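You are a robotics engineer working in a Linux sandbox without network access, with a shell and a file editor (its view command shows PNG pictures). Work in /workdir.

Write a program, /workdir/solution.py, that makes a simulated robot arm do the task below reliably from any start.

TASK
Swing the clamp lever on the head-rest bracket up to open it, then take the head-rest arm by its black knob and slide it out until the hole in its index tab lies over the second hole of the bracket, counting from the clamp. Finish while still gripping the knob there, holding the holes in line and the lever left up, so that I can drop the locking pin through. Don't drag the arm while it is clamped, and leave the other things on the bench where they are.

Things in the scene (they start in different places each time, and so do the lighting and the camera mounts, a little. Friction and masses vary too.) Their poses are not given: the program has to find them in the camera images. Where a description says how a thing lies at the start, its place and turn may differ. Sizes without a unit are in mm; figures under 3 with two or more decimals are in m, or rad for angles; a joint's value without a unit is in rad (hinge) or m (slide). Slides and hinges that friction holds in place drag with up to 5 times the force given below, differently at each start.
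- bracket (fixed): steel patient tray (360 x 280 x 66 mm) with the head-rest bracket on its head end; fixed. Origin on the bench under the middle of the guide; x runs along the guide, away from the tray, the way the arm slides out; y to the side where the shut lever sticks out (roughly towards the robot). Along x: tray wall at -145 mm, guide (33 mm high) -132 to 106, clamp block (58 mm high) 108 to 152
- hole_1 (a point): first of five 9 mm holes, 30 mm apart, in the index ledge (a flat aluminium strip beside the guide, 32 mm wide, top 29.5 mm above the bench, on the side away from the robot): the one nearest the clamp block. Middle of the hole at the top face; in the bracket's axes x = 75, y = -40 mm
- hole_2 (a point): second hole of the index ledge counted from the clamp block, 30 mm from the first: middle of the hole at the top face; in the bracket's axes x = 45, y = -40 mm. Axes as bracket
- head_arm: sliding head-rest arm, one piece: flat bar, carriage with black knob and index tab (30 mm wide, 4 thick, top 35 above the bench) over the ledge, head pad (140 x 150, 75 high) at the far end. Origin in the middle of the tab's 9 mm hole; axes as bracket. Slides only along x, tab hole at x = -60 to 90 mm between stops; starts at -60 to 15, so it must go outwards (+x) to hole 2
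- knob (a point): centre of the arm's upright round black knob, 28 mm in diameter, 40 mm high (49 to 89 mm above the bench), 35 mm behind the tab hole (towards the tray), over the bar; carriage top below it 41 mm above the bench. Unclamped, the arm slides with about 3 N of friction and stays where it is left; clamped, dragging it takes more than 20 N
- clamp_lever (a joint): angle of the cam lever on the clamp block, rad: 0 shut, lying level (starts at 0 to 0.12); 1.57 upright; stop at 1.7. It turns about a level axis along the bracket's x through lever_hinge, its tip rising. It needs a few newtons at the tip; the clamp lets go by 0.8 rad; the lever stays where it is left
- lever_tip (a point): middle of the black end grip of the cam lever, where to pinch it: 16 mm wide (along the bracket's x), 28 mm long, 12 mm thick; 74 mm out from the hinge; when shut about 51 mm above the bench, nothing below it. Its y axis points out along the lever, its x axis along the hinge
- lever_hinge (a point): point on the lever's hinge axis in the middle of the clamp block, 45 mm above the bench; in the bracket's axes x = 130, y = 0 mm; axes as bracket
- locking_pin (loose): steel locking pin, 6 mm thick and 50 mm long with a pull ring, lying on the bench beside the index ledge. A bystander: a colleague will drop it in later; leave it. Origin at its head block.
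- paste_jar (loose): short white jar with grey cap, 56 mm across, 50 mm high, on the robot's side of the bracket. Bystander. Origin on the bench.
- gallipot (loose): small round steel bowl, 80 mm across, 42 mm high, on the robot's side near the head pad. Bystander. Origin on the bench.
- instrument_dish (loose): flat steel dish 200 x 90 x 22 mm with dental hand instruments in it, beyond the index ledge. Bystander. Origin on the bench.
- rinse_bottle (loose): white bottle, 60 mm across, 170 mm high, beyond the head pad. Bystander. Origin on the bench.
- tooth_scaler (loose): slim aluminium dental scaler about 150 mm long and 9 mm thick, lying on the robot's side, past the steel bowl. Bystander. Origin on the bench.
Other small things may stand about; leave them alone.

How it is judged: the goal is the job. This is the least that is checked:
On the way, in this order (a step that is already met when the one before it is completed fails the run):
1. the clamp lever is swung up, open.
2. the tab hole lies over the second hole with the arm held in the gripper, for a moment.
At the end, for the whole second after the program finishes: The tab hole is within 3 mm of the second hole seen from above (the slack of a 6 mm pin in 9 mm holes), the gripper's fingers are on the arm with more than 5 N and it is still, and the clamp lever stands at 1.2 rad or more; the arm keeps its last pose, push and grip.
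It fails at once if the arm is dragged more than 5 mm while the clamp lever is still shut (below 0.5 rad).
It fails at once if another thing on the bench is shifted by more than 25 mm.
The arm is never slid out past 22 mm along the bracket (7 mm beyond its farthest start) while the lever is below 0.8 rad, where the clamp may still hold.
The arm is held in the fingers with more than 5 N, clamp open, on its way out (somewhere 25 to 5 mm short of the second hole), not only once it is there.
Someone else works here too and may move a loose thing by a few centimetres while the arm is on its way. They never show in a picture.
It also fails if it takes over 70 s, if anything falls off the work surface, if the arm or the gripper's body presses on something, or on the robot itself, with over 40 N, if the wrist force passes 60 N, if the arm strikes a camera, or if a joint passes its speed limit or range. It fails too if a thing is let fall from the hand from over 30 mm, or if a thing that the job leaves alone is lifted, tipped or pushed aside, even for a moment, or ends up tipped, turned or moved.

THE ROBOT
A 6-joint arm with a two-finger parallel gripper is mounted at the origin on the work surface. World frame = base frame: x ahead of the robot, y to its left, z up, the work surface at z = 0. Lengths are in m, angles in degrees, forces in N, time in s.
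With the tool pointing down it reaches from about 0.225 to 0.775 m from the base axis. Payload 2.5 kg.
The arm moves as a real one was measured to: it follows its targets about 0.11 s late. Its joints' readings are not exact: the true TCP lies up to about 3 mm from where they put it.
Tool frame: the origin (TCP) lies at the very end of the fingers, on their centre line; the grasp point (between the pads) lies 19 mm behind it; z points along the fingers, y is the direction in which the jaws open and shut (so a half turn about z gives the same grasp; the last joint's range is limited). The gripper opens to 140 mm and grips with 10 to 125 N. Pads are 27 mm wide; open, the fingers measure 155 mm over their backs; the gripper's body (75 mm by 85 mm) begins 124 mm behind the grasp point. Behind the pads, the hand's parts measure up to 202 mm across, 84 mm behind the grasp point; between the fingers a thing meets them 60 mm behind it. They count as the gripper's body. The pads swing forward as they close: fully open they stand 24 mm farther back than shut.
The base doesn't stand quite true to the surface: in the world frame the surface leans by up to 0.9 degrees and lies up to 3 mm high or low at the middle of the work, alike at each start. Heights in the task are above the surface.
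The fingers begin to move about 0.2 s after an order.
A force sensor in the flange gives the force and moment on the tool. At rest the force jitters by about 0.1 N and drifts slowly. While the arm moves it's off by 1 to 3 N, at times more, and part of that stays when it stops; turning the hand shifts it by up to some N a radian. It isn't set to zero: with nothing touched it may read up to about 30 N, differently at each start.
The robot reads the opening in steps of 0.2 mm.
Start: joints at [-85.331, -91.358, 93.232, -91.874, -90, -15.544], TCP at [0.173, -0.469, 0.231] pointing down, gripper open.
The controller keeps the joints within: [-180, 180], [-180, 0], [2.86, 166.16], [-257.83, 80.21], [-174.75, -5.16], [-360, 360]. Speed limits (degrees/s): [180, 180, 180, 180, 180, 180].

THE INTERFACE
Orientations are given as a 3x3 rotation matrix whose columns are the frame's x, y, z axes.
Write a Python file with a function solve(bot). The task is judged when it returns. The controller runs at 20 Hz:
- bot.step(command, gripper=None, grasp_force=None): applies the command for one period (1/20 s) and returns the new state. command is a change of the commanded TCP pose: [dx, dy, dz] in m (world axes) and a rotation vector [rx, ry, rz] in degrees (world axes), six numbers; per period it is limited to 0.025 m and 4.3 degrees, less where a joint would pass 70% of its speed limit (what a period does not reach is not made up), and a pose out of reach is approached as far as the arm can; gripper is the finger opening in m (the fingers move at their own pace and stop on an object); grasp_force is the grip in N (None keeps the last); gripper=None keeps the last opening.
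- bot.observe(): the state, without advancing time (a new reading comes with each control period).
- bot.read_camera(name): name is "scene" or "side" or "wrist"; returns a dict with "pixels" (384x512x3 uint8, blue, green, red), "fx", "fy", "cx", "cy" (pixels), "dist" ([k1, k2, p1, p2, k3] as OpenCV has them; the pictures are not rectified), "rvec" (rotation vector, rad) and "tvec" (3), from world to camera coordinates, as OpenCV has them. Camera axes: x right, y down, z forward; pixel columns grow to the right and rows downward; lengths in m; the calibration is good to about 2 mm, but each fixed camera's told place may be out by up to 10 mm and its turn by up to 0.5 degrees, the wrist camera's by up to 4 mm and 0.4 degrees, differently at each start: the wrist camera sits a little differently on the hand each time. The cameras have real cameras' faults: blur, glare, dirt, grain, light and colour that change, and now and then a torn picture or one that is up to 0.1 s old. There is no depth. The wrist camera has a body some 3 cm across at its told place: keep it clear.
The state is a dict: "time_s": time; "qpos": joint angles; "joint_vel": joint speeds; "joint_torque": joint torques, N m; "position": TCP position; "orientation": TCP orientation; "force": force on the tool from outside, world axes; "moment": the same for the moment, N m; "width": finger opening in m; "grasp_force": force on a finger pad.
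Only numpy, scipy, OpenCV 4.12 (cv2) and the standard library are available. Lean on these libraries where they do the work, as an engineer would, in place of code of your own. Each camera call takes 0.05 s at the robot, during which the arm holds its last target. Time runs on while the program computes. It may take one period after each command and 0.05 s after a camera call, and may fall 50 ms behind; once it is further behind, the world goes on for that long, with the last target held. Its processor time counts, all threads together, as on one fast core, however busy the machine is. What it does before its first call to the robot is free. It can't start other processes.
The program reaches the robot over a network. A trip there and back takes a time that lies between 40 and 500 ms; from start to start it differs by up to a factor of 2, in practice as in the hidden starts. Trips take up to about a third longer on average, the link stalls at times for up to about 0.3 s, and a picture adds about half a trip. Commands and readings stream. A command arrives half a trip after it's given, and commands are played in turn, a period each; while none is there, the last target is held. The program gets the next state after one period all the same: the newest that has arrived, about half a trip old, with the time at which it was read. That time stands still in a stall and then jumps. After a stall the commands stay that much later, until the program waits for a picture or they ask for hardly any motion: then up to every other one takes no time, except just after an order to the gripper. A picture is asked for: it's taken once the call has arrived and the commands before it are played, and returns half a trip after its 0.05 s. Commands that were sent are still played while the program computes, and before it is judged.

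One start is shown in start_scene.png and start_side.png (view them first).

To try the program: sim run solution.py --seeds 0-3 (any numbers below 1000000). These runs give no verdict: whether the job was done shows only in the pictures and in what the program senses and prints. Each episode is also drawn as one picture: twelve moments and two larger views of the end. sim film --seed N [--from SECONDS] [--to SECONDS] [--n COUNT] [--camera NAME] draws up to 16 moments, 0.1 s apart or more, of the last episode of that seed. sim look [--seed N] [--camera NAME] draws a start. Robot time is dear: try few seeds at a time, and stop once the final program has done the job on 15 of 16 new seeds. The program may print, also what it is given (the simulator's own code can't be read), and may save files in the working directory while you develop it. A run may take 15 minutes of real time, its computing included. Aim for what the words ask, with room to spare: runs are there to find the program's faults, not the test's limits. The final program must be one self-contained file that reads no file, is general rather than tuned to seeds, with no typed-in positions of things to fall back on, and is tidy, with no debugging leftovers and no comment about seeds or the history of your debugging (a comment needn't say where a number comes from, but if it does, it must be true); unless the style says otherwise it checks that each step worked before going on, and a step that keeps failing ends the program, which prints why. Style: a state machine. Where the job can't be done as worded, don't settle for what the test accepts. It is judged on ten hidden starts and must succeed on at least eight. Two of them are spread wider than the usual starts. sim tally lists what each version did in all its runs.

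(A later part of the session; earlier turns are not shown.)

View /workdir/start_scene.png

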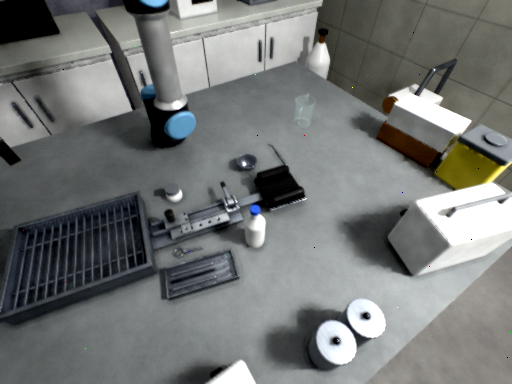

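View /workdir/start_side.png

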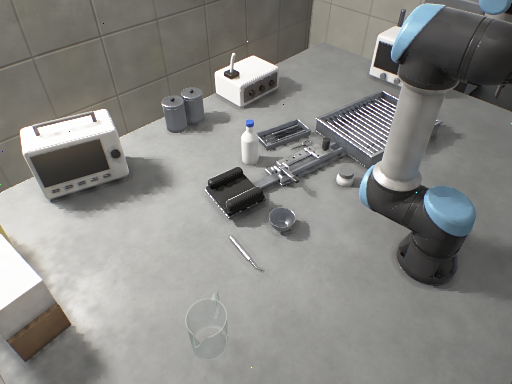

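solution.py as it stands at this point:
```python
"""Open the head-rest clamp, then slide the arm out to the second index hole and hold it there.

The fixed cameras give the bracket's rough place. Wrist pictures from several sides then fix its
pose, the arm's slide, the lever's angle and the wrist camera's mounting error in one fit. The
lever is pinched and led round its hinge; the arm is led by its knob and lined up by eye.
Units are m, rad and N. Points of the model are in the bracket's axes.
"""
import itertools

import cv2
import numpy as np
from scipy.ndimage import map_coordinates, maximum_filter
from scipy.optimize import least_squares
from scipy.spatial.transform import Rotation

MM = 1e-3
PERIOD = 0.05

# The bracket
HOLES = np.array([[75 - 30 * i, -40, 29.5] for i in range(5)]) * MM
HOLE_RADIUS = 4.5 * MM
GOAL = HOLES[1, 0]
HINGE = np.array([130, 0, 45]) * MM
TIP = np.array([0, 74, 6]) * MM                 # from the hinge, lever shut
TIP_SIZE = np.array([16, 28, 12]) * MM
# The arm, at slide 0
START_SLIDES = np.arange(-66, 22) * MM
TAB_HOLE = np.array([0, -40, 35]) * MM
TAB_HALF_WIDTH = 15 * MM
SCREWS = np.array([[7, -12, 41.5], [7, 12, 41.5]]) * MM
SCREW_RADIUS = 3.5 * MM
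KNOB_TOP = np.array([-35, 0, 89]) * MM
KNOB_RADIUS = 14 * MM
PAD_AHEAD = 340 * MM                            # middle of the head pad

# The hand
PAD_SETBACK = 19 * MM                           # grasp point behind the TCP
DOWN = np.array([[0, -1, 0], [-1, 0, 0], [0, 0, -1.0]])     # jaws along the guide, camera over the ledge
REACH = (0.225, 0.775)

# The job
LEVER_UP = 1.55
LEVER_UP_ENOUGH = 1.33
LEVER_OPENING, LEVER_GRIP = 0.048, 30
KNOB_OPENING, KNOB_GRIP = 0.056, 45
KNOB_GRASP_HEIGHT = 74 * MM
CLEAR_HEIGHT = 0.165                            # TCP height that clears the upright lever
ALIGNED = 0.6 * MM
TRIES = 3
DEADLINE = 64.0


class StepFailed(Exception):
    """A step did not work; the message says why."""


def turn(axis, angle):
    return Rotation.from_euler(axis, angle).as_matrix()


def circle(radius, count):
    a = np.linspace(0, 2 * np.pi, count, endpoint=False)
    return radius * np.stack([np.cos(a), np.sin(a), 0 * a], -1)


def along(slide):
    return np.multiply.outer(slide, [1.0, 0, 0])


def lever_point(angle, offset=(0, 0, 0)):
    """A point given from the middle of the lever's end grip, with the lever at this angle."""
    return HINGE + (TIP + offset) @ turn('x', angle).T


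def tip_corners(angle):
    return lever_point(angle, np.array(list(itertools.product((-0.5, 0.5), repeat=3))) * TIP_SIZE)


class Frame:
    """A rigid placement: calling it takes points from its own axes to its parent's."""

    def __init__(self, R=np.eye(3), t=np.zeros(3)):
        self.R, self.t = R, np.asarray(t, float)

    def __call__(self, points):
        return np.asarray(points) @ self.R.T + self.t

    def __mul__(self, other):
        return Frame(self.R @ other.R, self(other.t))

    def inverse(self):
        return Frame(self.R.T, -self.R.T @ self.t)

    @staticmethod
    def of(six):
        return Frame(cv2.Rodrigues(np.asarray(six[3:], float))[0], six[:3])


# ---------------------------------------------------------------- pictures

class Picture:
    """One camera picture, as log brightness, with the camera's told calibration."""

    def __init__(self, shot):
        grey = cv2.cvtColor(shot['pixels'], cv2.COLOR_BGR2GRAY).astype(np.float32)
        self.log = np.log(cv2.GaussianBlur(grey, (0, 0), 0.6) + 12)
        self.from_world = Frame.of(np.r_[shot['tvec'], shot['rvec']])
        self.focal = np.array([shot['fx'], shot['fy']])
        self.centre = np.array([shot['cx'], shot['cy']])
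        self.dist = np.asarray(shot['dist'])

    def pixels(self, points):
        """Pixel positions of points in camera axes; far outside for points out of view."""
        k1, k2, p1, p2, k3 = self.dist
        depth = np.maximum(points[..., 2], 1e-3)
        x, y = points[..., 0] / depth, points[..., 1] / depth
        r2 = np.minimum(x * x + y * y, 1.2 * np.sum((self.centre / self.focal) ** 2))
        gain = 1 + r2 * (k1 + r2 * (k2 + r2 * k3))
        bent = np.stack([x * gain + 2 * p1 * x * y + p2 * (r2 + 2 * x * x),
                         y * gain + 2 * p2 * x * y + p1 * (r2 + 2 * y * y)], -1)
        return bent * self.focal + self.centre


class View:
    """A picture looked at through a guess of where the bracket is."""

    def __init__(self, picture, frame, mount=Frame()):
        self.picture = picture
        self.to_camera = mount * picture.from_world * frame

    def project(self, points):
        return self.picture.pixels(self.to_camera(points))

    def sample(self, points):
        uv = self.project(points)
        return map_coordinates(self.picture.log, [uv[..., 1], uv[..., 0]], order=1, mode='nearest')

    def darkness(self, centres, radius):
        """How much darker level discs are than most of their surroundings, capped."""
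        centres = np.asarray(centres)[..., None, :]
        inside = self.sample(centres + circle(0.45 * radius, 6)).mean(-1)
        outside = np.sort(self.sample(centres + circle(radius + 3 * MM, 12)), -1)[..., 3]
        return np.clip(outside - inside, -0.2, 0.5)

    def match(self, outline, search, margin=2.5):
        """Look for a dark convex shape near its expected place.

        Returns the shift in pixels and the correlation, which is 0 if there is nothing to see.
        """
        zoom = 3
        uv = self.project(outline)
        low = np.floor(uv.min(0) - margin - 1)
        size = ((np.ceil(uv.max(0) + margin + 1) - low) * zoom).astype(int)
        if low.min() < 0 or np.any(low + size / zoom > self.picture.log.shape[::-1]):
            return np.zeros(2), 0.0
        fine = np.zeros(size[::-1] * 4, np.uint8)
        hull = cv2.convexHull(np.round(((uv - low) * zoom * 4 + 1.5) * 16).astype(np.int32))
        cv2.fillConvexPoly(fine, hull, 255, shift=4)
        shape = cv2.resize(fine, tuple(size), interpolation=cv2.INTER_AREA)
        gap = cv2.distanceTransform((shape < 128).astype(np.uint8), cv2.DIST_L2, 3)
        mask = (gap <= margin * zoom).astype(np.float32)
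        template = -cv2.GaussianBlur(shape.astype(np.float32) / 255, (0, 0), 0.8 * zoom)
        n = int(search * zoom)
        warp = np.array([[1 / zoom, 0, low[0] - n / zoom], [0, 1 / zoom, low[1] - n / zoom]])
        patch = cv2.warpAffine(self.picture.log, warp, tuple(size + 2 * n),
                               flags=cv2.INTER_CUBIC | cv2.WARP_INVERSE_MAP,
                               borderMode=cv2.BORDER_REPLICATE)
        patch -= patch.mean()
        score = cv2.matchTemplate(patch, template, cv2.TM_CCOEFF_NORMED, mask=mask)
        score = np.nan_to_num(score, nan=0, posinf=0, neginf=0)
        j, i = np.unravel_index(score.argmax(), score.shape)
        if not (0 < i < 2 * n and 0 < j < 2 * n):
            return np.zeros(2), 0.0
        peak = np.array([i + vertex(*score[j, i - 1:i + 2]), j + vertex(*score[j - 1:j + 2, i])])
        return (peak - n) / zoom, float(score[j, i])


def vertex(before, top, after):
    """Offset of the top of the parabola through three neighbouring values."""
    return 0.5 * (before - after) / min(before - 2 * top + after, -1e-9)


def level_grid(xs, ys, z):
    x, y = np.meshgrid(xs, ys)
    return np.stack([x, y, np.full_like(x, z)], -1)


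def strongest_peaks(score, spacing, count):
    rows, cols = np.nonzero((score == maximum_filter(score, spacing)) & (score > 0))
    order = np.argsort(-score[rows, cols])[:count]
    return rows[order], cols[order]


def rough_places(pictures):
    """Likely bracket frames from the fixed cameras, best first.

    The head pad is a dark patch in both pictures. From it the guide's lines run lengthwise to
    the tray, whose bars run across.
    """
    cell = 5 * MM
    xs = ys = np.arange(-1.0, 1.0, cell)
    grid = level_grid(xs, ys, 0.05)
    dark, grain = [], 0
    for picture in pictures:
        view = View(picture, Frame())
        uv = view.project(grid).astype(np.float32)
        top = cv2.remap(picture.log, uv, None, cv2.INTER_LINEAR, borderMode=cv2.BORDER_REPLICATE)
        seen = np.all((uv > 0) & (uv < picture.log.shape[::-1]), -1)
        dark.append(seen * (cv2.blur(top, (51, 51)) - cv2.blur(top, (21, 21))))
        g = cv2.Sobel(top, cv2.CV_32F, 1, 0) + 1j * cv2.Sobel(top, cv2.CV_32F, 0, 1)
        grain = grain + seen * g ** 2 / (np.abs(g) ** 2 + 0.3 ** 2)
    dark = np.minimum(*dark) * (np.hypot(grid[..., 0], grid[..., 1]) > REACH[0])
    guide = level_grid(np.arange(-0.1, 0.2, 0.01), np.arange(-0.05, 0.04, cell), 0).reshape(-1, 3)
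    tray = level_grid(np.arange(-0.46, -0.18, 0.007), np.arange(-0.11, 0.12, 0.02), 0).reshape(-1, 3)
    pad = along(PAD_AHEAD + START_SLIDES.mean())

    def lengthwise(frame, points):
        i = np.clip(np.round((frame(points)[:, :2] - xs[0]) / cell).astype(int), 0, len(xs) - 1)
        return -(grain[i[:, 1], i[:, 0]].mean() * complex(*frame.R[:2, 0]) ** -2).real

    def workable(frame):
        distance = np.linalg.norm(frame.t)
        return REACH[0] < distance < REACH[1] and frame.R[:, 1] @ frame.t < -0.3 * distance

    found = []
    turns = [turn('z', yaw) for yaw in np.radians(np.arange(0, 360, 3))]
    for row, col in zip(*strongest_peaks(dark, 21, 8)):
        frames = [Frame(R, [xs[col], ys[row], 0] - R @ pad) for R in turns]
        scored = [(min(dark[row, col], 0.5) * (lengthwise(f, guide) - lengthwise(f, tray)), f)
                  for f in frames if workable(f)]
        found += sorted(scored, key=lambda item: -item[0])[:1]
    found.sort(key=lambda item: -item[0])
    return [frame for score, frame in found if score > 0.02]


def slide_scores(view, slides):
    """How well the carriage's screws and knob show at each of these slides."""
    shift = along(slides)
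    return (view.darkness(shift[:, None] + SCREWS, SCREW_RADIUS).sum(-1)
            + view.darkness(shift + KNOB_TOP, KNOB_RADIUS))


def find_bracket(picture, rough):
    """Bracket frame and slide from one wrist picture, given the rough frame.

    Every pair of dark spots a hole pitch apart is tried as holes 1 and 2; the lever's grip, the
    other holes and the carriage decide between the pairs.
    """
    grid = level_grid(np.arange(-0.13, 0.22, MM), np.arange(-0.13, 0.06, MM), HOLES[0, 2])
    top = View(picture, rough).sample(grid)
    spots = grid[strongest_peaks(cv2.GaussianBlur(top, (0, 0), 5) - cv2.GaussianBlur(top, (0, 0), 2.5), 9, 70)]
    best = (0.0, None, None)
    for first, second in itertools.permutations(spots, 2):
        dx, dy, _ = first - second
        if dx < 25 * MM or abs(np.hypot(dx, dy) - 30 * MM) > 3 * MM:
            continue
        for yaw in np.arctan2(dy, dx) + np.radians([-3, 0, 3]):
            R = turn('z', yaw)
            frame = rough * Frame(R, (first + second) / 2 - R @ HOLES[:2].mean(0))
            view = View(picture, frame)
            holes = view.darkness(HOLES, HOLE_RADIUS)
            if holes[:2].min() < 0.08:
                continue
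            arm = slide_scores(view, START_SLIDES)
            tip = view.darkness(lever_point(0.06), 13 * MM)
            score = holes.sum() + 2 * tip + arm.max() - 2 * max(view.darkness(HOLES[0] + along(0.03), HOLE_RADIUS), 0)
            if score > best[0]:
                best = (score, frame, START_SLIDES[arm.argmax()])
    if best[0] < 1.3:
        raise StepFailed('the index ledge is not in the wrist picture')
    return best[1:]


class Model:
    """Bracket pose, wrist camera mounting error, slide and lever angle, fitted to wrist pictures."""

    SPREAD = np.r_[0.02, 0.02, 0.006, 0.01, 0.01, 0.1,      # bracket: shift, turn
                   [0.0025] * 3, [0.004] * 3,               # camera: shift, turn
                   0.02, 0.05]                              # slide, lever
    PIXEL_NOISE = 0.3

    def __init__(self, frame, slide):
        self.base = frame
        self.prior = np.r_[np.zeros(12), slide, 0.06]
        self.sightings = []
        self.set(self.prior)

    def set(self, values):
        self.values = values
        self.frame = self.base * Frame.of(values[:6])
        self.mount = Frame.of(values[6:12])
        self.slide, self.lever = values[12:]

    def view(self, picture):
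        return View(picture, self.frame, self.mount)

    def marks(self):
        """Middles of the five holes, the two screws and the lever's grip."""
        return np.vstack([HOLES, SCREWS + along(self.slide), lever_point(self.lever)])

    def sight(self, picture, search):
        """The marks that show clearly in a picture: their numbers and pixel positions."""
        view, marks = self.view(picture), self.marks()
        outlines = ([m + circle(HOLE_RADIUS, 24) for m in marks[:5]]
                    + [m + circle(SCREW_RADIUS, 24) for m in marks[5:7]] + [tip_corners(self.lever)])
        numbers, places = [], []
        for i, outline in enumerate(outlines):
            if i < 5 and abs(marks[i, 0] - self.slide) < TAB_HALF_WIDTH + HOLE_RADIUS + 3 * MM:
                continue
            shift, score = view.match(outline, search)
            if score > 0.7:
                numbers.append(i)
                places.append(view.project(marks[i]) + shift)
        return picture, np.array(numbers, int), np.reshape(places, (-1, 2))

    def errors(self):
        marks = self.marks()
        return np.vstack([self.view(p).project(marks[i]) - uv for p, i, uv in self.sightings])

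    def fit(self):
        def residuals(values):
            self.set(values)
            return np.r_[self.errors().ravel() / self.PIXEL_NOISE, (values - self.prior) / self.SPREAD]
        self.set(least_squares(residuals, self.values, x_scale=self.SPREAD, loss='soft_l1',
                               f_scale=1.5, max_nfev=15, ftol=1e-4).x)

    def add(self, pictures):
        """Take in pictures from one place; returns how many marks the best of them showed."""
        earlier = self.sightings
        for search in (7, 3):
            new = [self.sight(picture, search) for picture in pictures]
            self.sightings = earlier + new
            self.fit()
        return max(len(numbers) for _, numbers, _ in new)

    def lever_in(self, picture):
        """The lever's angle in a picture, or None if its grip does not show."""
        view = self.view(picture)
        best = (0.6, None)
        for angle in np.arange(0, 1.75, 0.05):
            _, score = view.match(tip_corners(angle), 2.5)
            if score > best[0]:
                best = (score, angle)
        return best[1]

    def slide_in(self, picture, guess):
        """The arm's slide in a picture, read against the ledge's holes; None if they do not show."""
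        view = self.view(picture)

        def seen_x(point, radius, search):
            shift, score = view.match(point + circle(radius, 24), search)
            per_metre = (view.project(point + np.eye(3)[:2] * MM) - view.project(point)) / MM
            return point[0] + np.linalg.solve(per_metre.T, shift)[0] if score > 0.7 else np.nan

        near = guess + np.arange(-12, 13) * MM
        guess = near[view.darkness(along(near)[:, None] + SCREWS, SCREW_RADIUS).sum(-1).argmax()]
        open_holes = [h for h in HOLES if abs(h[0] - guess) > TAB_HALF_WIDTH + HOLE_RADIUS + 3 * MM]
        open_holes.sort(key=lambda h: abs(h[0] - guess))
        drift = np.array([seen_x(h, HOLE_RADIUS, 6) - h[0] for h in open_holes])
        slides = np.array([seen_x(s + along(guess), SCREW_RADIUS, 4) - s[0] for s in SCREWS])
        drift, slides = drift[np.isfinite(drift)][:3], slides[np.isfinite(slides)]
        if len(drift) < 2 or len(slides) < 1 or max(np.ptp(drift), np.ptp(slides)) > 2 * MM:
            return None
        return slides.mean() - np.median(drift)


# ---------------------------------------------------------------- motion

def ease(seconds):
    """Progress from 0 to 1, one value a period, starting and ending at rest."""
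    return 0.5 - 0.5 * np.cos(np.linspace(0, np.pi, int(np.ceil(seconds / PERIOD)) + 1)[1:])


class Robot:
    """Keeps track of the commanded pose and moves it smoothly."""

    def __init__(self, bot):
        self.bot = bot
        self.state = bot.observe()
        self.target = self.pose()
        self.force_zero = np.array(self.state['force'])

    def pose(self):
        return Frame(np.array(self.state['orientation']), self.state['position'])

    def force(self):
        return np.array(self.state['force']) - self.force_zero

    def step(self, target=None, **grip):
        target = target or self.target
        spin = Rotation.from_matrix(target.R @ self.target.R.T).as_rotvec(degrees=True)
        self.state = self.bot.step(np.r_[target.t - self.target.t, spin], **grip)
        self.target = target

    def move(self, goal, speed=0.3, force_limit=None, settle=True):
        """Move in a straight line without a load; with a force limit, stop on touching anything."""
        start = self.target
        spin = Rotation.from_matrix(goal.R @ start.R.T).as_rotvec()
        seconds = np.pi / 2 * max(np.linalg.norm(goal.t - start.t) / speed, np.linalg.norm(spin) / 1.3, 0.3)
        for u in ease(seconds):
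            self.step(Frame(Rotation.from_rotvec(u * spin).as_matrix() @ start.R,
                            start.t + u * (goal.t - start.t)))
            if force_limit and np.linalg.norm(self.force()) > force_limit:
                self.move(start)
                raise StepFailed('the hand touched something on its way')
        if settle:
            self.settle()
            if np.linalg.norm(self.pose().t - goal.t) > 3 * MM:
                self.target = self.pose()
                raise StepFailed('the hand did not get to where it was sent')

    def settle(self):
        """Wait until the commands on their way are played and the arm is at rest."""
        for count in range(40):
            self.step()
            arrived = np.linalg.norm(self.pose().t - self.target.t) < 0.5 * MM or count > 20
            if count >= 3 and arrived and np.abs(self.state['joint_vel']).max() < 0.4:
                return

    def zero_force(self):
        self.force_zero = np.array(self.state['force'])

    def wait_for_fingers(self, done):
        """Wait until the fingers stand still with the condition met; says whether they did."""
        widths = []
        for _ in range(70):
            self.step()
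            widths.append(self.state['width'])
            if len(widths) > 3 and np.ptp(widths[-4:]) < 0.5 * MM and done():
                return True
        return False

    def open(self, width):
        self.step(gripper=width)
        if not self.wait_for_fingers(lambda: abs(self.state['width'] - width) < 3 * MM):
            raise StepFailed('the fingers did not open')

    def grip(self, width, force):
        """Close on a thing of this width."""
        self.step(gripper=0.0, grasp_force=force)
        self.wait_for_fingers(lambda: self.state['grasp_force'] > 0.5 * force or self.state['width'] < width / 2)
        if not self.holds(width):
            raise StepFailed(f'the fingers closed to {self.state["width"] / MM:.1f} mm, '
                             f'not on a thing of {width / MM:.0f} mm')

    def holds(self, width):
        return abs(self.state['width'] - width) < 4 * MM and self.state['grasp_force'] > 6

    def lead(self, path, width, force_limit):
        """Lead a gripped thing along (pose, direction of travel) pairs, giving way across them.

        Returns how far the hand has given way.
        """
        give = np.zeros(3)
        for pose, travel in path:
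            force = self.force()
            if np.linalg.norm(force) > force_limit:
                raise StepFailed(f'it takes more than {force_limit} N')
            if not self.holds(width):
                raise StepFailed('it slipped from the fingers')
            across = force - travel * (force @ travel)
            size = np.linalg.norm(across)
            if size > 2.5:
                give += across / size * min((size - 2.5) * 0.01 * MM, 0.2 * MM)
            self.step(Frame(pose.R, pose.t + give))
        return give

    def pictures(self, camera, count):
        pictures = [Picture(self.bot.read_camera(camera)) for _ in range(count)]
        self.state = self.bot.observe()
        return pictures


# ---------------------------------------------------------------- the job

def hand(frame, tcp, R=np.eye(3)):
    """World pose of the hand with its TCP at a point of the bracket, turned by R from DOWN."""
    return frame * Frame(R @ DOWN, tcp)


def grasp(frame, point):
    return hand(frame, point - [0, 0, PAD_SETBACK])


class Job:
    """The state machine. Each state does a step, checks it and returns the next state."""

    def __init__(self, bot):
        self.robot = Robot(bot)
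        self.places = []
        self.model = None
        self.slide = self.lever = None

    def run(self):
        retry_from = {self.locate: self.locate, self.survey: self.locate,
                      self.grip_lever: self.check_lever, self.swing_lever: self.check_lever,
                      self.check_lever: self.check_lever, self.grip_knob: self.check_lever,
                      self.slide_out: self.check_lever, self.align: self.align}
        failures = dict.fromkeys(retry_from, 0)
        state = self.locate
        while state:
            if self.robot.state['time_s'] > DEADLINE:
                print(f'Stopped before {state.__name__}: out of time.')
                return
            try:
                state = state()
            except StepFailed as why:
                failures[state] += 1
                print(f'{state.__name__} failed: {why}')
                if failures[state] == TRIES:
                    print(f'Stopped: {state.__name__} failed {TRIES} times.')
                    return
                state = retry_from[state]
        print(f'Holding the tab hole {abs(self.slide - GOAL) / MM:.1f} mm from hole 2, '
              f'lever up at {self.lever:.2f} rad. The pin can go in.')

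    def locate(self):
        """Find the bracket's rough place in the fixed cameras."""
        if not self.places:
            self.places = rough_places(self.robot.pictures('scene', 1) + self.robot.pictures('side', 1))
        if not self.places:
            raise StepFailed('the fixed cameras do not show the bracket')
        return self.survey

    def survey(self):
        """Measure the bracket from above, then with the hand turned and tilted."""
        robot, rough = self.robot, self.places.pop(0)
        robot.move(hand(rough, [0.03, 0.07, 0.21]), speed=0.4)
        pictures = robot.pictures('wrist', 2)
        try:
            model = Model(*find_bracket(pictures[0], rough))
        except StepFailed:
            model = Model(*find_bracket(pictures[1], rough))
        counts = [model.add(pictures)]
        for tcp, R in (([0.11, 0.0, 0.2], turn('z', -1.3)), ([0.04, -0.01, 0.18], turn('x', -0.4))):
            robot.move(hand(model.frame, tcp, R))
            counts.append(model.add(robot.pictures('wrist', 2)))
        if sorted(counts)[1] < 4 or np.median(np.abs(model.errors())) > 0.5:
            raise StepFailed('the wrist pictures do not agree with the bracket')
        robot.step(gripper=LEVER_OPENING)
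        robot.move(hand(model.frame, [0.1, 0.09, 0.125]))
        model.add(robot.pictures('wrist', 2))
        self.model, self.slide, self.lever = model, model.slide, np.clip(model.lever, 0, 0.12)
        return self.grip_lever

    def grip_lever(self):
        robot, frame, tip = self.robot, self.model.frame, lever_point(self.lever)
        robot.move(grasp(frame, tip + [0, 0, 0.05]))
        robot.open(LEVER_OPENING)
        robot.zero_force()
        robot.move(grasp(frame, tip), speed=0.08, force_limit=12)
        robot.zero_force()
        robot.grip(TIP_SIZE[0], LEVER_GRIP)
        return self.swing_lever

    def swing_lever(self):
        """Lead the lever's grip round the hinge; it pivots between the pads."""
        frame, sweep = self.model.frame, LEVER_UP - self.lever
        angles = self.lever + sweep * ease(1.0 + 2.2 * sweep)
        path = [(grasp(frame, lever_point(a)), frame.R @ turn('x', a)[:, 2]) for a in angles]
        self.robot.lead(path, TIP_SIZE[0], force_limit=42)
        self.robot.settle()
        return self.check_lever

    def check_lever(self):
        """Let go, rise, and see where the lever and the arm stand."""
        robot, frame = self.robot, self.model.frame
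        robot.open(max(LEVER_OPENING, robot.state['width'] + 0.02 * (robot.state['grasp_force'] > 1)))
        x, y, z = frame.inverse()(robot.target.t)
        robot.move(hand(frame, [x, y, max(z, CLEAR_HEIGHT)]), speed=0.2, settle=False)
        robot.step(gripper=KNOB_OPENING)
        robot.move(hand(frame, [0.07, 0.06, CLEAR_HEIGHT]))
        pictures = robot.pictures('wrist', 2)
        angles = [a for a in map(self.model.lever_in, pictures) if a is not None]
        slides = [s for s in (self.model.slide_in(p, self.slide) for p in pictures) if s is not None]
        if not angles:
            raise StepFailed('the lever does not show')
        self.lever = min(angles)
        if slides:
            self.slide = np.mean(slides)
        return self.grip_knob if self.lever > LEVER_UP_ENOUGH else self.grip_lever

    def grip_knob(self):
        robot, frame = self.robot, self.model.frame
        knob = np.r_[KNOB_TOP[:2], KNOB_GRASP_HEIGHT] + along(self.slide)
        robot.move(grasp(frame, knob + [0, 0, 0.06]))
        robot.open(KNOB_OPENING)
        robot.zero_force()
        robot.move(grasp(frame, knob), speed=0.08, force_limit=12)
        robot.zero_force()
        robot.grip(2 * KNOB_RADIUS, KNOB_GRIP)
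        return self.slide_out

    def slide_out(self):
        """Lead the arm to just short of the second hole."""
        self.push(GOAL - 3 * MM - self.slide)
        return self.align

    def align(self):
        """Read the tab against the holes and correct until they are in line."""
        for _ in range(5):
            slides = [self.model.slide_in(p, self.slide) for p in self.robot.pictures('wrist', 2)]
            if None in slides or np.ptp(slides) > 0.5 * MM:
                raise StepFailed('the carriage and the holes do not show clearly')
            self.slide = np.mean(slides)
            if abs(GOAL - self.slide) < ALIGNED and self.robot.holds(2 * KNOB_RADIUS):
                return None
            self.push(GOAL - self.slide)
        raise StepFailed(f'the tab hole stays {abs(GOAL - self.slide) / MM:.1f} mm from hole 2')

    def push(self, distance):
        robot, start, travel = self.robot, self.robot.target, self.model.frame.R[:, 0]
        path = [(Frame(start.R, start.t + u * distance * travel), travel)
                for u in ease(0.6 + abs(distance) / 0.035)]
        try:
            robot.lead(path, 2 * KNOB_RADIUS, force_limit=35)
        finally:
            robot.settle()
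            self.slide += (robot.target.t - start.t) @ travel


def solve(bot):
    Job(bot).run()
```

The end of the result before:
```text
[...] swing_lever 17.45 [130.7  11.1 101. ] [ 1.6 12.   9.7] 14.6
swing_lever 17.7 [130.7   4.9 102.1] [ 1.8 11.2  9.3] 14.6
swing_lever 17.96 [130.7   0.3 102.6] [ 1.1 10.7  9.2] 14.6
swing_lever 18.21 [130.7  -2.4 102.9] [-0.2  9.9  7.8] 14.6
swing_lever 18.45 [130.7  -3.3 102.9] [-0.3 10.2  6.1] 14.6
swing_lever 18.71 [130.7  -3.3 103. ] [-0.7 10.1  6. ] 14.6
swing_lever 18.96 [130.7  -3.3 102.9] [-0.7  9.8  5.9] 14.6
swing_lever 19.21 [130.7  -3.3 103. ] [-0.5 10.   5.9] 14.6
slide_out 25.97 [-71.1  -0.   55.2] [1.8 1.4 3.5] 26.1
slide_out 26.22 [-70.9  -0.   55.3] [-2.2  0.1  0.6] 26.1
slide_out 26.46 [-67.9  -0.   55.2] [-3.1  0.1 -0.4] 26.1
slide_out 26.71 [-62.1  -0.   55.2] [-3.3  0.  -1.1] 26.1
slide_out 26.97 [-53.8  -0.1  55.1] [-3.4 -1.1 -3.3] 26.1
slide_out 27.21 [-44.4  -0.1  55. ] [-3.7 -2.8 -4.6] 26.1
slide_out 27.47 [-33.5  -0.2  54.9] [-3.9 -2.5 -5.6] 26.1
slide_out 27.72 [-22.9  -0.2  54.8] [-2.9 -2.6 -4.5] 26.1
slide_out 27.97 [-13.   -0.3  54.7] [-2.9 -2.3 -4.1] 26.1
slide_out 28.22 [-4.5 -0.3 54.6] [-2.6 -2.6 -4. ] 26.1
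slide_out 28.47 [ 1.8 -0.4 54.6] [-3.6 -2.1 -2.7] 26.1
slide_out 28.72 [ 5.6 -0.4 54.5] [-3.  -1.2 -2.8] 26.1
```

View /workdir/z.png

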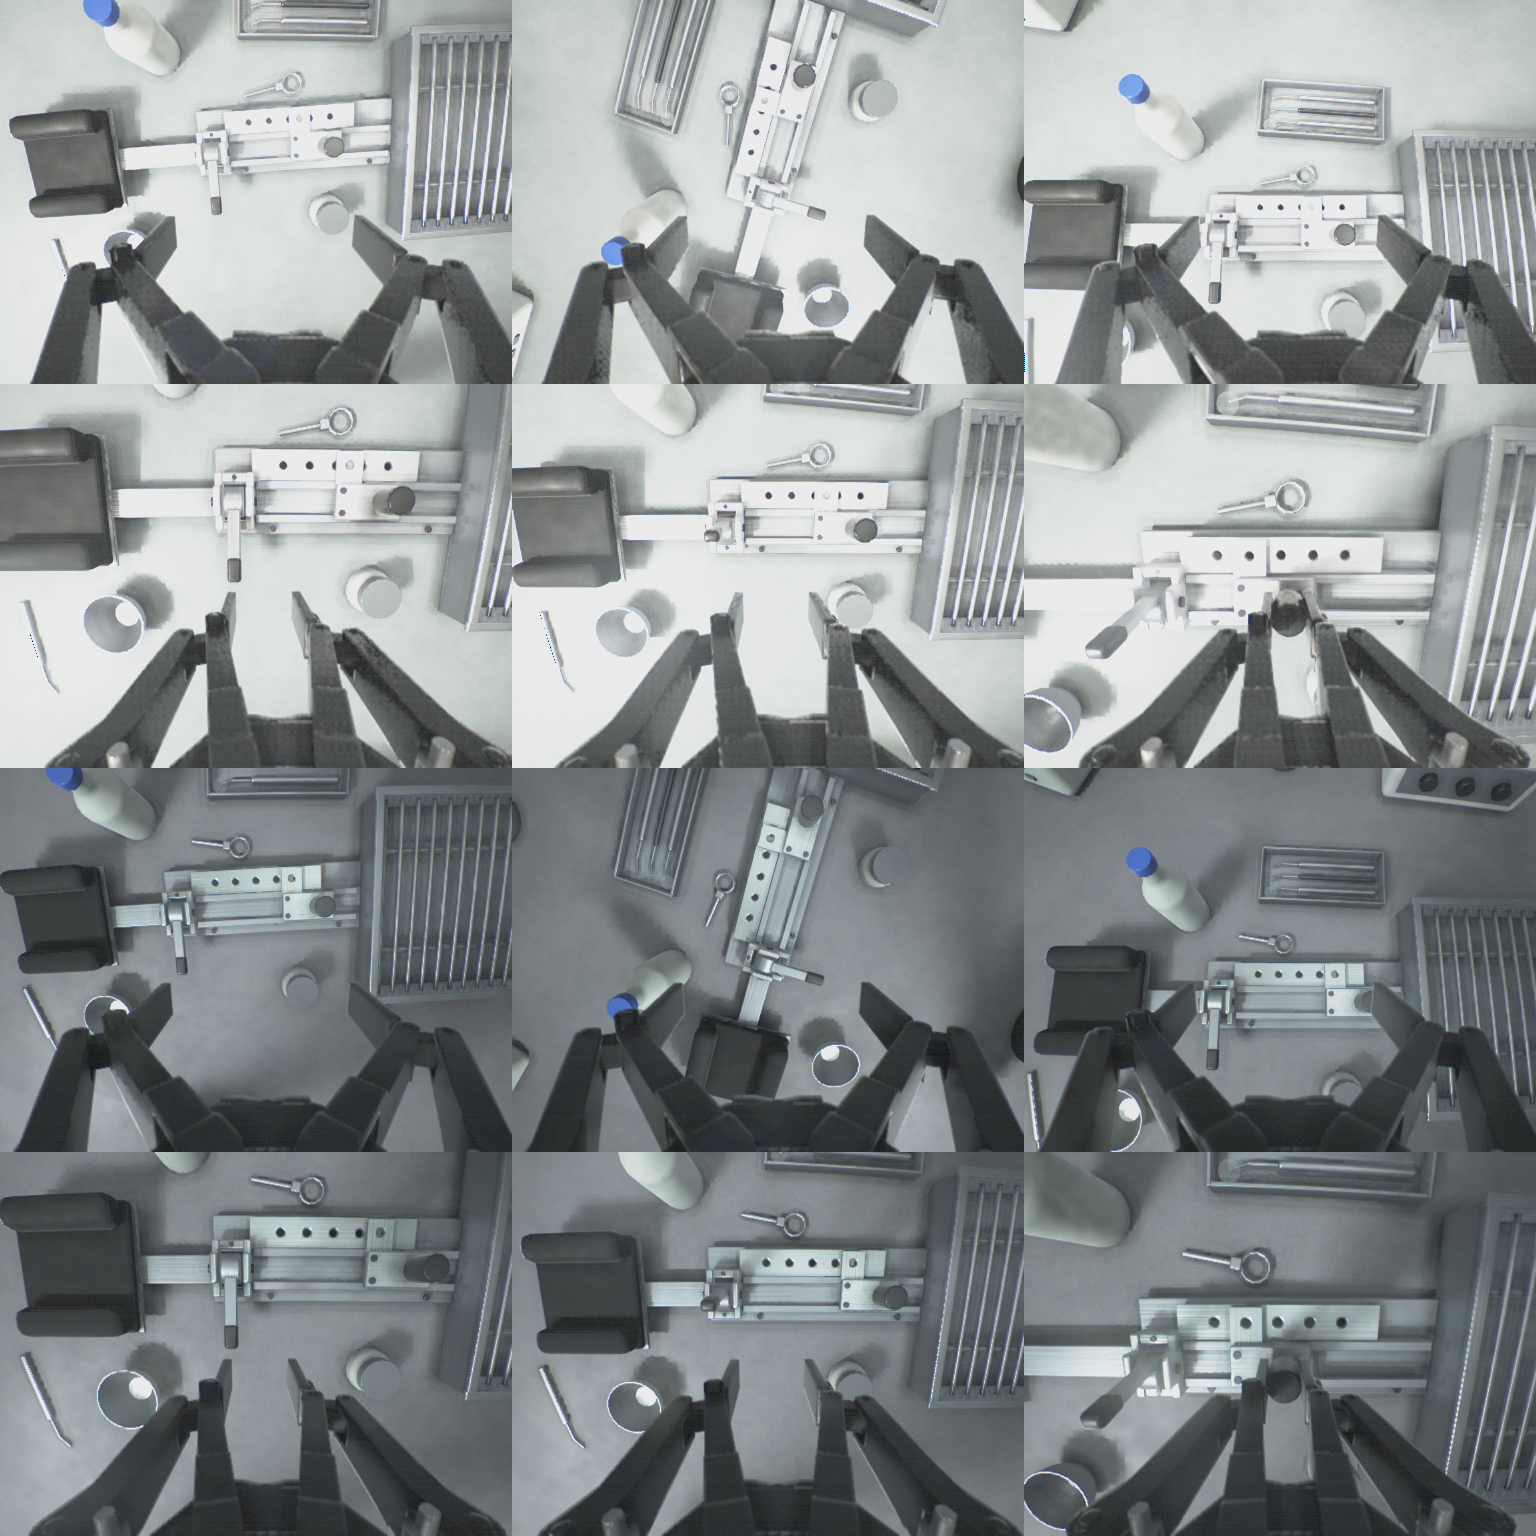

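```bash
cd /workdir; cat > a.py <<'E'
import pickle,sys,glob,os
from solution import *
np.set_printoptions(precision=2,suppress=True,linewidth=200)
rows=[]
fs=sorted(glob.glob('d/r_*'),key=os.path.getmtime)[-int(sys.argv[1]):]
for f in fs:
    d=pickle.load(open(f,'rb')); M=d['model']
    if not M: continue
    m=Model(Frame(*M[:2]),M[4]); m.mount=Frame(*M[2:4]); print(f)
    cl=[c for c in d['shots'] if c['phase']=='check_lever']; al=[c for c in d['shots'] if c['phase']=='align']
    v=m.view(Picture(cl[-1])); print(' lever',np.array([v.match(tip_corners(a),2.5)[1] for a in np.arange(0,1.75,.1)]))
    if not al: continue
    print(' slides',[round((m.slide_in(Picture(c),.045) or 0)*1e3,2) for c in al])
    p=Picture(al[-1]); v=m.view(p)
    pts=[(h,HOLE_RADIUS) for h in HOLES[[0,2,3,4]]]+[(s+along(.045),SCREW_RADIUS) for s in SCREWS]+[(TAB_HOLE+along(.045),HOLE_RADIUS)]
    r=[v.match(c+circle(q,24),4) for c,q in pts]; print(' h1 h3 h4 h5 s1 s2 tab dx',np.array([-x[0][0] for x in r]),np.array([x[1] for x in r]))
    uv=v.project(level_grid(np.arange(.005,.085,.0002),np.arange(.02,-.06,-.0002),.035)).astype('f4')
    im=cv2.remap(al[-1]['pixels'],uv,None,cv2.INTER_CUBIC); im=cv2.normalize(im,None,0,255,cv2.NORM_MINMAX)
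    for x in (125,200,275): cv2.line(im,(x,345),(x,400),(0,0,255))
    cv2.circle(im,(200,300),22,(0,0,255)); rows.append(cv2.resize(im,(320,320)))
while len(rows)%4: rows.append(rows[0]*0)
cv2.imwrite('z.png',np.vstack([np.hstack(rows[i:i+4]) for i in range(0,len(rows),4)]))
E
python3 a.py 2
```

View /workdir/z.png

```text
d/r_377585.pkl
 lever [0. 0. 0. 0. 0. 0. 0. 0. 0. 0. 0. 0. 0. 0. 0. 0. 0. 0.]
 slides [np.float64(41.36), np.float64(41.37), np.float64(45.07), np.float64(45.08)]
 h1 h3 h4 h5 s1 s2 tab dx [ 0.22  0.41  0.21  0.12  0.29  0.3  -0.58] [0.97 0.97 0.98 0.98 0.99 0.99 0.94]
d/r_397769.pkl
 lever [ 0.    0.    0.    0.    0.    0.    0.    0.   -0.19  0.    0.    0.    0.    0.    0.    0.    0.    0.  ]
 slides [np.float64(41.39), np.float64(41.36), np.float64(44.79), np.float64(44.81)]
 h1 h3 h4 h5 s1 s2 tab dx [ 0.18  0.4   0.46  0.11  0.25  1.12 -0.45] [0.96 0.95 0.96 0.98 0.94 0.63 0.96]
```

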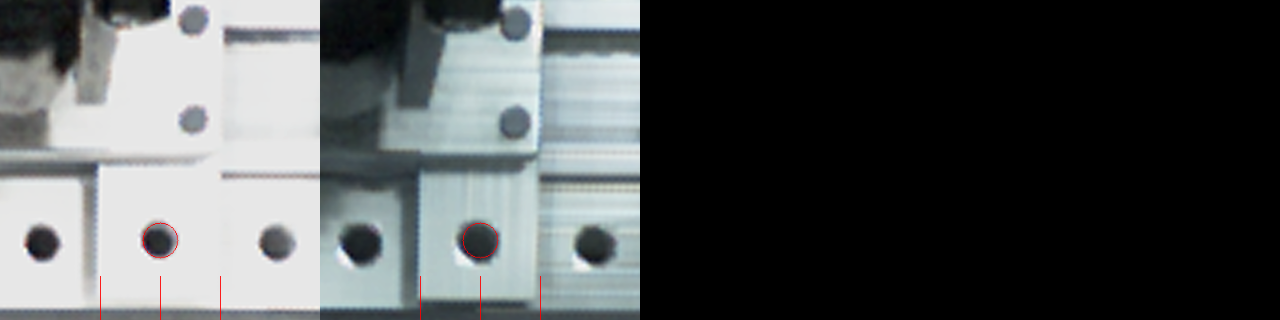

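```bash
cd /workdir; python3 - <<'E'
s=open('solution.py').read()
a=s.index("    def lever_in"); b=s.index("# ---------------------------------------------------------------- motion")
s=s[:a]+'''    def lever_in(self, picture):
        """The lever's angle in a picture, or None if its grip does not show."""
        view = self.view(picture)
        best = (0.65, None)
        for angle in np.arange(0, 1.75, 0.04):
            shift, score = view.match(tip_corners(angle), 3)
            score -= 0.02 * np.linalg.norm(shift)
            if score > best[0]:
                best = (score, angle)
        return best[1]

    def slide_in(self, picture, guess):
        """The arm's slide in a picture, read against the ledge's holes; None if it does not show."""
        view = self.view(picture)

        def offset(point, radius, search):
            """How well a dark disc shows, and how far along the guide from this point."""
            shift, score = view.match(point + circle(radius, 24), search)
            per_metre = (view.project(point + np.eye(3)[:2] * MM) - view.project(point)) / MM
            return score, np.linalg.solve(per_metre.T, shift)[0]

        open_holes = [h for h in HOLES if abs(h[0] - guess) > TAB_HALF_WIDTH + HOLE_RADIUS + 3 * MM]
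        open_holes.sort(key=lambda h: abs(h[0] - guess))
        drift = [dx for score, dx in (offset(h, HOLE_RADIUS, 5) for h in open_holes) if score > 0.75][:3]
        if len(drift) < 2 or np.ptp(drift) > 2 * MM:
            return None
        score, dx = max(offset(screw + along(guess), SCREW_RADIUS, 9) for screw in SCREWS)
        if score > 0.75:
            return guess + dx - np.median(drift)
        # Failing the screws: the dark overlap of tab hole and hole 2 lies midway between them.
        score, dx = offset(TAB_HOLE + along(GOAL), HOLE_RADIUS, 4)
        if score > 0.85 and abs(guess - GOAL) < 3 * MM:
            return GOAL + 2 * (dx - np.median(drift))
        return None


'''+s[b:]
s=s.replace('''        robot.move(hand(frame, [0.07, 0.06, CLEAR_HEIGHT]))
        pictures = robot.pictures('wrist', 2)
        angles = [a for a in map(self.model.lever_in, pictures) if a is not None]
        slides = [s for s in (self.model.slide_in(p, self.slide) for p in pictures) if s is not None]
        if not angles:
            raise StepFailed('the lever does not show')
        self.lever = min(angles)
        if slides:
            self.slide = np.mean(slides)
        return self.grip_knob if self.lever > LEVER_UP_ENOUGH else self.grip_lever
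''','''        for tcp in ([0.05, 0.01, CLEAR_HEIGHT], [0.1, 0.07, CLEAR_HEIGHT], [0.02, 0.06, CLEAR_HEIGHT]):
            robot.move(hand(frame, tcp))
            angle = self.read(self.model.lever_in, 0.1)
            if angle is not None:
                break
        else:
            raise StepFailed('the lever does not show')
        self.lever = angle
        return self.grip_knob if self.lever > LEVER_UP_ENOUGH else self.grip_lever
''')
a=s.index("    def slide_out"); b=s.index("    def push")
s=s[:a]+'''    def slide_out(self):
        self.push(GOAL - self.slide)
        return self.align

    def align(self):
        """Read the tab against the holes and correct until they are in line."""
        for _ in range(5):
            if not self.robot.holds(2 * KNOB_RADIUS):
                raise StepFailed('the knob is not in the fingers')
            slide = self.read(lambda picture: self.model.slide_in(picture, self.slide), 0.5 * MM)
            if slide is None:
                raise StepFailed('the carriage and the holes do not show clearly')
            self.slide = slide
            if abs(GOAL - slide) < ALIGNED:
                return None
            self.push(GOAL - slide)
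        raise StepFailed('the tab hole does not come to rest over hole 2')

    def read(self, gauge, tolerance):
        """A value on which two wrist pictures agree, or None."""
        values = []
        for _ in range(4):
            value = gauge(self.robot.pictures('wrist', 1)[0])
            if value is None:
                continue
            for other in values:
                if abs(value - other) < tolerance:
                    return (value + other) / 2
            values.append(value)
        return None

'''+s[b:]
s=s.replace('''    def push(self, distance):
''','''    def push(self, distance):
        """Lead the gripped arm this far along the guide."""
''')
s=s.replace("LEVER_UP = 1.55","LEVER_UP = 1.6")
open('solution.py','w').write(s)
E
sed -i 's/v.match(tip_corners(a),2.5)\[1\] for a in np.arange(0,1.75,.1)\]))/v.match(tip_corners(a),3)[1] for a in np.arange(0,1.75,.04)]).__getitem__(slice(32,None)),"else",round(max(v.match(tip_corners(a),3)[1] for a in np.arange(0,1.3,.04)),2))/; s/round((m.slide_in(Picture(c),.045) or 0)\*1e3,2)/round(float(m.slide_in(Picture(c),.045) or 0)*1e3,2)/' a.py
cat solution.py wrap.txt > dev.py; sim run dev.py --seeds 5,7,8,22,26,30 | grep -v -e locate -e drawn; python3 a.py 6
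```

View /workdir/z.png

```text
seed 5: ran (42.77 s, 4.91 s of it while the program computed)
  peaks (forces smoothed over 0.04 s; joint_speed as a share of its limit): {'wrist_N': 13.14, 'joint_speed': 0.45}
  printed:
    survey      t=10.2 slide=-55.26 lever=0.05 w=48.1 g=0 maxF=4.0 [-1.66 -0.25  0.1 ]
       [580.44  14.37   0.77] [  7.29   3.44   7.07   1.62  -5.62  -0.14  -3.95  -2.08   1.53 -55.26  50.41] [6, 6, 7, 7, 6, 6, 7, 7] 0.64
    grip_lever  t=13.3 slide=-55.26 lever=0.05 w=14.6 g=34 maxF=4.2 [0.59 0.34 0.08]
    swing_lever t=18.9 slide=-55.26 lever=0.05 w=14.6 g=37 maxF=13.8 [-0.07  6.82  5.85]
    check_lever t=26.5 slide=-55.26 lever=0.05 w=56.0 g=0 maxF=8.8 [ 0.42  0.13 -0.9 ]
    check_lever failed: the lever does not show
    check_lever t=33.9 slide=-55.26 lever=0.05 w=56.0 g=0 maxF=8.8 [ 0.6  -0.34 -1.01]
    check_lever failed: the lever does not show
    check_lever t=41.3 slide=-55.26 lever=0.05 w=56.0 g=0 maxF=8.8 [ 0.46 -0.09 -0.43]
    check_lever failed: the lever does not show
    Stopped: check_lever failed 3 times.
    d/r_378492.pkl
seed 7: ran (31.32 s, 0.68 s of it while the program computed)
  peaks (forces smoothed over 0.04 s; joint_speed as a share of its limit): {'wrist_N': 15.49, 'joint_speed': 0.44}
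  printed:
    survey      t=9.9 slide=-37.07 lever=0.074 w=48.1 g=0 maxF=4.4 [-0.15  1.14  0.78]
       [508.13  11.26   0.84] [ -5.14  -5.76  -5.95  -1.56  -0.89  -1.27  -3.63   2.12  -5.94 -37.07  73.95] [6, 6, 6, 6, 6, 6, 6, 6] 0.31
    grip_lever  t=13.2 slide=-37.07 lever=0.074 w=14.8 g=34 maxF=4.9 [0.18 1.04 1.35]
    swing_lever t=18.7 slide=-37.07 lever=0.074 w=14.8 g=34 maxF=16.3 [ 0.37 10.48  5.79]
    check_lever t=21.4 slide=-37.07 lever=1.52 w=56.0 g=0 maxF=12.0 [-0.06 -0.01  0.01]
    grip_knob   t=24.8 slide=-37.07 lever=1.52 w=26.1 g=45 maxF=10.0 [0.46 2.42 5.37]
    slide_out   t=28.3 slide=45.0 lever=1.52 w=26.1 g=44 maxF=6.1 [-3.7  -1.55 -2.02]
    align       t=30.0 slide=44.9 lever=1.52 w=26.1 g=44 maxF=4.4 [-3.17 -1.19 -2.43]
    Holding the tab hole 0.1 mm from hole 2, lever up at 1.52 rad. The pin can go in.
    d/r_402737.pkl
seed 8: ran (28.4 s, 0.65 s of it while the program computed)
  peaks (forces smoothed over 0.04 s; joint_speed as a share of its limit): {'wrist_N': 15.2, 'joint_speed': 0.43}
  printed:
    survey      t=10.1 slide=6.58 lever=0.04 w=48.1 g=0 maxF=4.9 [ 0.72 -3.91  0.24]
       [472.61   0.89   0.82] [21.67 -4.81 -8.99 -2.19 -0.91 -1.23 -3.48  3.4   2.61  6.58 40.32] [6, 6, 6, 6, 6, 6, 6, 6] 0.57
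    grip_lever  t=13.3 slide=6.58 lever=0.04 w=14.6 g=34 maxF=11.0 [ 3.58  0.67 -0.25]
    swing_lever t=18.8 slide=6.58 lever=0.04 w=14.6 g=35 maxF=15.9 [0.71 9.33 6.05]
    check_lever t=21.4 slide=6.58 lever=1.48 w=56.0 g=0 maxF=11.6 [ 0.37  0.33 -0.14]
    grip_knob   t=24.7 slide=6.58 lever=1.48 w=26.1 g=45 maxF=12.5 [1.25 1.95 5.23]
    slide_out   t=26.7 slide=45.0 lever=1.48 w=26.1 g=44 maxF=5.8 [-2.25 -0.81 -2.42]
    align       t=27.1 slide=44.43 lever=1.48 w=26.1 g=44 maxF=0.0 [-2.34 -0.52 -2.35]
    Holding the tab hole 0.6 mm from hole 2, lever up at 1.48 rad. The pin can go in.
    d/r_348322.pkl
seed 22: ran (35.09 s, 0.72 s of it while the program computed)
  peaks (forces smoothed over 0.04 s; joint_speed as a share of its limit): {'wrist_N': 17.81, 'joint_speed': 0.43}
  printed:
    survey      t=11.6 slide=-24.96 lever=0.114 w=48.1 g=0 maxF=3.8 [-0.59 -1.04  0.87]
       [614.83 -91.41   1.56] [ -5.64 -21.07   5.18  -0.65   0.44   0.82   2.67   2.98  -4.39 -24.96 114.01] [6, 6, 6, 6, 6, 6, 6, 6] 0.53
    grip_lever  t=14.9 slide=-24.96 lever=0.114 w=14.6 g=33 maxF=4.3 [3.98 0.78 0.8 ]
    swing_lever t=20.3 slide=-24.96 lever=0.114 w=14.6 g=35 maxF=18.3 [ 1.54 12.29  6.14]
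    check_lever t=23.2 slide=-24.96 lever=1.52 w=56.0 g=0 maxF=14.0 [ 0.68 -0.39 -0.33]
    grip_knob   t=27.0 slide=-24.96 lever=1.52 w=26.3 g=46 maxF=7.0 [1.54 2.2  3.97]
    slide_out   t=30.7 slide=45.0 lever=1.52 w=26.3 g=45 maxF=10.2 [-2.94  0.47 -3.48]
    align       t=33.7 slide=45.06 lever=1.52 w=26.3 g=45 maxF=5.1 [-3.49  0.72 -3.1 ]
    Holding the tab hole 0.1 mm from hole 2, lever up at 1.52 rad. The pin can go in.
    d/r_401825.pkl
seed 26: ran (33.96 s, 0.66 s of it while the program computed)
  peaks (forces smoothed over 0.04 s; joint_speed as a share of its limit): {'wrist_N': 16.41, 'joint_speed': 0.43}
  printed:
    survey      t=11.5 slide=2.31 lever=0.058 w=48.1 g=0 maxF=3.6 [ 0.44 -0.18  0.1 ]
       [648.88 -12.79   2.16] [23.2  -4.65  1.95 -1.62  2.19 -0.68 -1.84 -0.92  2.58  2.31 58.48] [6, 6, 6, 6, 6, 6, 6, 6] 0.33
    grip_lever  t=14.8 slide=2.31 lever=0.058 w=14.6 g=33 maxF=3.8 [ 3.74 -0.34  0.45]
    swing_lever t=20.3 slide=2.31 lever=0.058 w=14.6 g=35 maxF=17.1 [ 0.48 10.85  7.42]
    check_lever t=23.3 slide=2.31 lever=1.52 w=56.0 g=0 maxF=13.4 [-0.08  0.01 -0.17]
    grip_knob   t=26.7 slide=2.31 lever=1.52 w=26.1 g=45 maxF=15.1 [1.45 1.58 2.87]
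    slide_out   t=29.7 slide=45.0 lever=1.52 w=26.1 g=45 maxF=5.1 [-3.02 -2.43 -2.54]
    align       t=32.6 slide=44.79 lever=1.52 w=26.1 g=45 maxF=4.5 [-3.08 -1.3  -1.74]
    Holding the tab hole 0.2 mm from hole 2, lever up at 1.52 rad. The pin can go in.
    d/r_372346.pkl
seed 30: ran (29.22 s, 0.67 s of it while the program computed)
  peaks (forces smoothed over 0.04 s; joint_speed as a share of its limit): {'wrist_N': 15.17, 'joint_speed': 0.44}
  printed:
    survey      t=10.5 slide=-0.01 lever=0.12 w=48.1 g=0 maxF=3.6 [-1.04  0.09  0.17]
       [543.31 -85.6    1.  ] [ -0.36  -3.54   3.45  -0.48   2.29   0.29   6.83  -1.62  -2.63  -0.01 143.93] [6, 6, 6, 6, 6, 6, 6, 6] 0.53
    grip_lever  t=13.7 slide=-0.01 lever=0.12 w=14.6 g=34 maxF=3.8 [3.47 0.54 0.63]
    swing_lever t=19.1 slide=-0.01 lever=0.12 w=14.6 g=36 maxF=16.0 [0.11 9.19 6.43]
    check_lever t=21.8 slide=-0.01 lever=1.52 w=56.0 g=0 maxF=11.3 [ 0.21 -0.15 -0.3 ]
    grip_knob   t=25.2 slide=-0.01 lever=1.52 w=26.1 g=45 maxF=4.7 [1.16 1.57 4.06]
    slide_out   t=27.4 slide=45.0 lever=1.52 w=26.1 g=44 maxF=5.7 [-2.98 -0.93 -2.51]
    align       t=27.9 slide=44.55 lever=1.52 w=26.1 g=45 maxF=0.0 [-2.81 -0.77 -2.8 ]
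    Holding the tab hole 0.4 mm from hole 2, lever up at 1.52 rad. The pin can go in.
    d/r_387709.pkl
6 run
d/r_348322.pkl
 lever [0.   0.   0.   0.   0.   0.72 0.74 0.   0.   0.   0.   0.  ] else 0.62
 slides [44.43, 44.43]
 h1 h3 h4 h5 s1 s2 tab dx [ 0.47  0.47  0.41  0.28 -0.18  0.24 -1.39] [0.97 0.96 0.95 0.97 0.98 0.86 0.91]
d/r_402737.pkl
 lever [0.   0.   0.   0.   0.   0.65 0.68 0.   0.   0.   0.   0.  ] else 0.52
 slides [44.4, 44.4, 44.9, 44.9]
 h1 h3 h4 h5 s1 s2 tab dx [ 0.07  0.74  0.87  0.74  0.64  1.25 -0.27] [0.98 0.98 0.98 0.99 0.98 0.67 0.97]
d/r_401825.pkl
 lever [0.   0.   0.   0.   0.   0.68 0.71 0.   0.   0.   0.   0.  ] else 0.21
 slides [43.27, 43.27, 45.06, 45.06]
 h1 h3 h4 h5 s1 s2 tab dx [-0.44  0.21  0.26  0.12  0.3   0.79 -0.64] [0.98 0.97 0.98 0.98 0.97 0.78 0.97]
d/r_378492.pkl
 lever [0.   0.   0.   0.   0.   0.62 0.66 0.   0.   0.   0.   0.  ] else 0.16
d/r_387709.pkl
 lever [0.   0.   0.   0.   0.   0.72 0.75 0.   0.   0.   0.   0.  ] else 0.28
 slides [44.58, 44.52]
 h1 h3 h4 h5 s1 s2 tab dx [-0.48  0.22  0.35  0.35 -0.24 -0.27 -2.03] [0.97 0.98 0.98 0.98 0.97 0.98 0.96]
d/r_372346.pkl
 lever [0.   0.   0.   0.   0.   0.74 0.76 0.   0.   0.   0.   0.  ] else 0.0
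 slides [44.29, 44.3, 44.78, 44.81]
 h1 h3 h4 h5 s1 s2 tab dx [-0.28  0.28  0.38  0.16  0.1   0.17 -1.39] [0.99 0.96 0.98 0.98 0.97 0.96 0.97]
```

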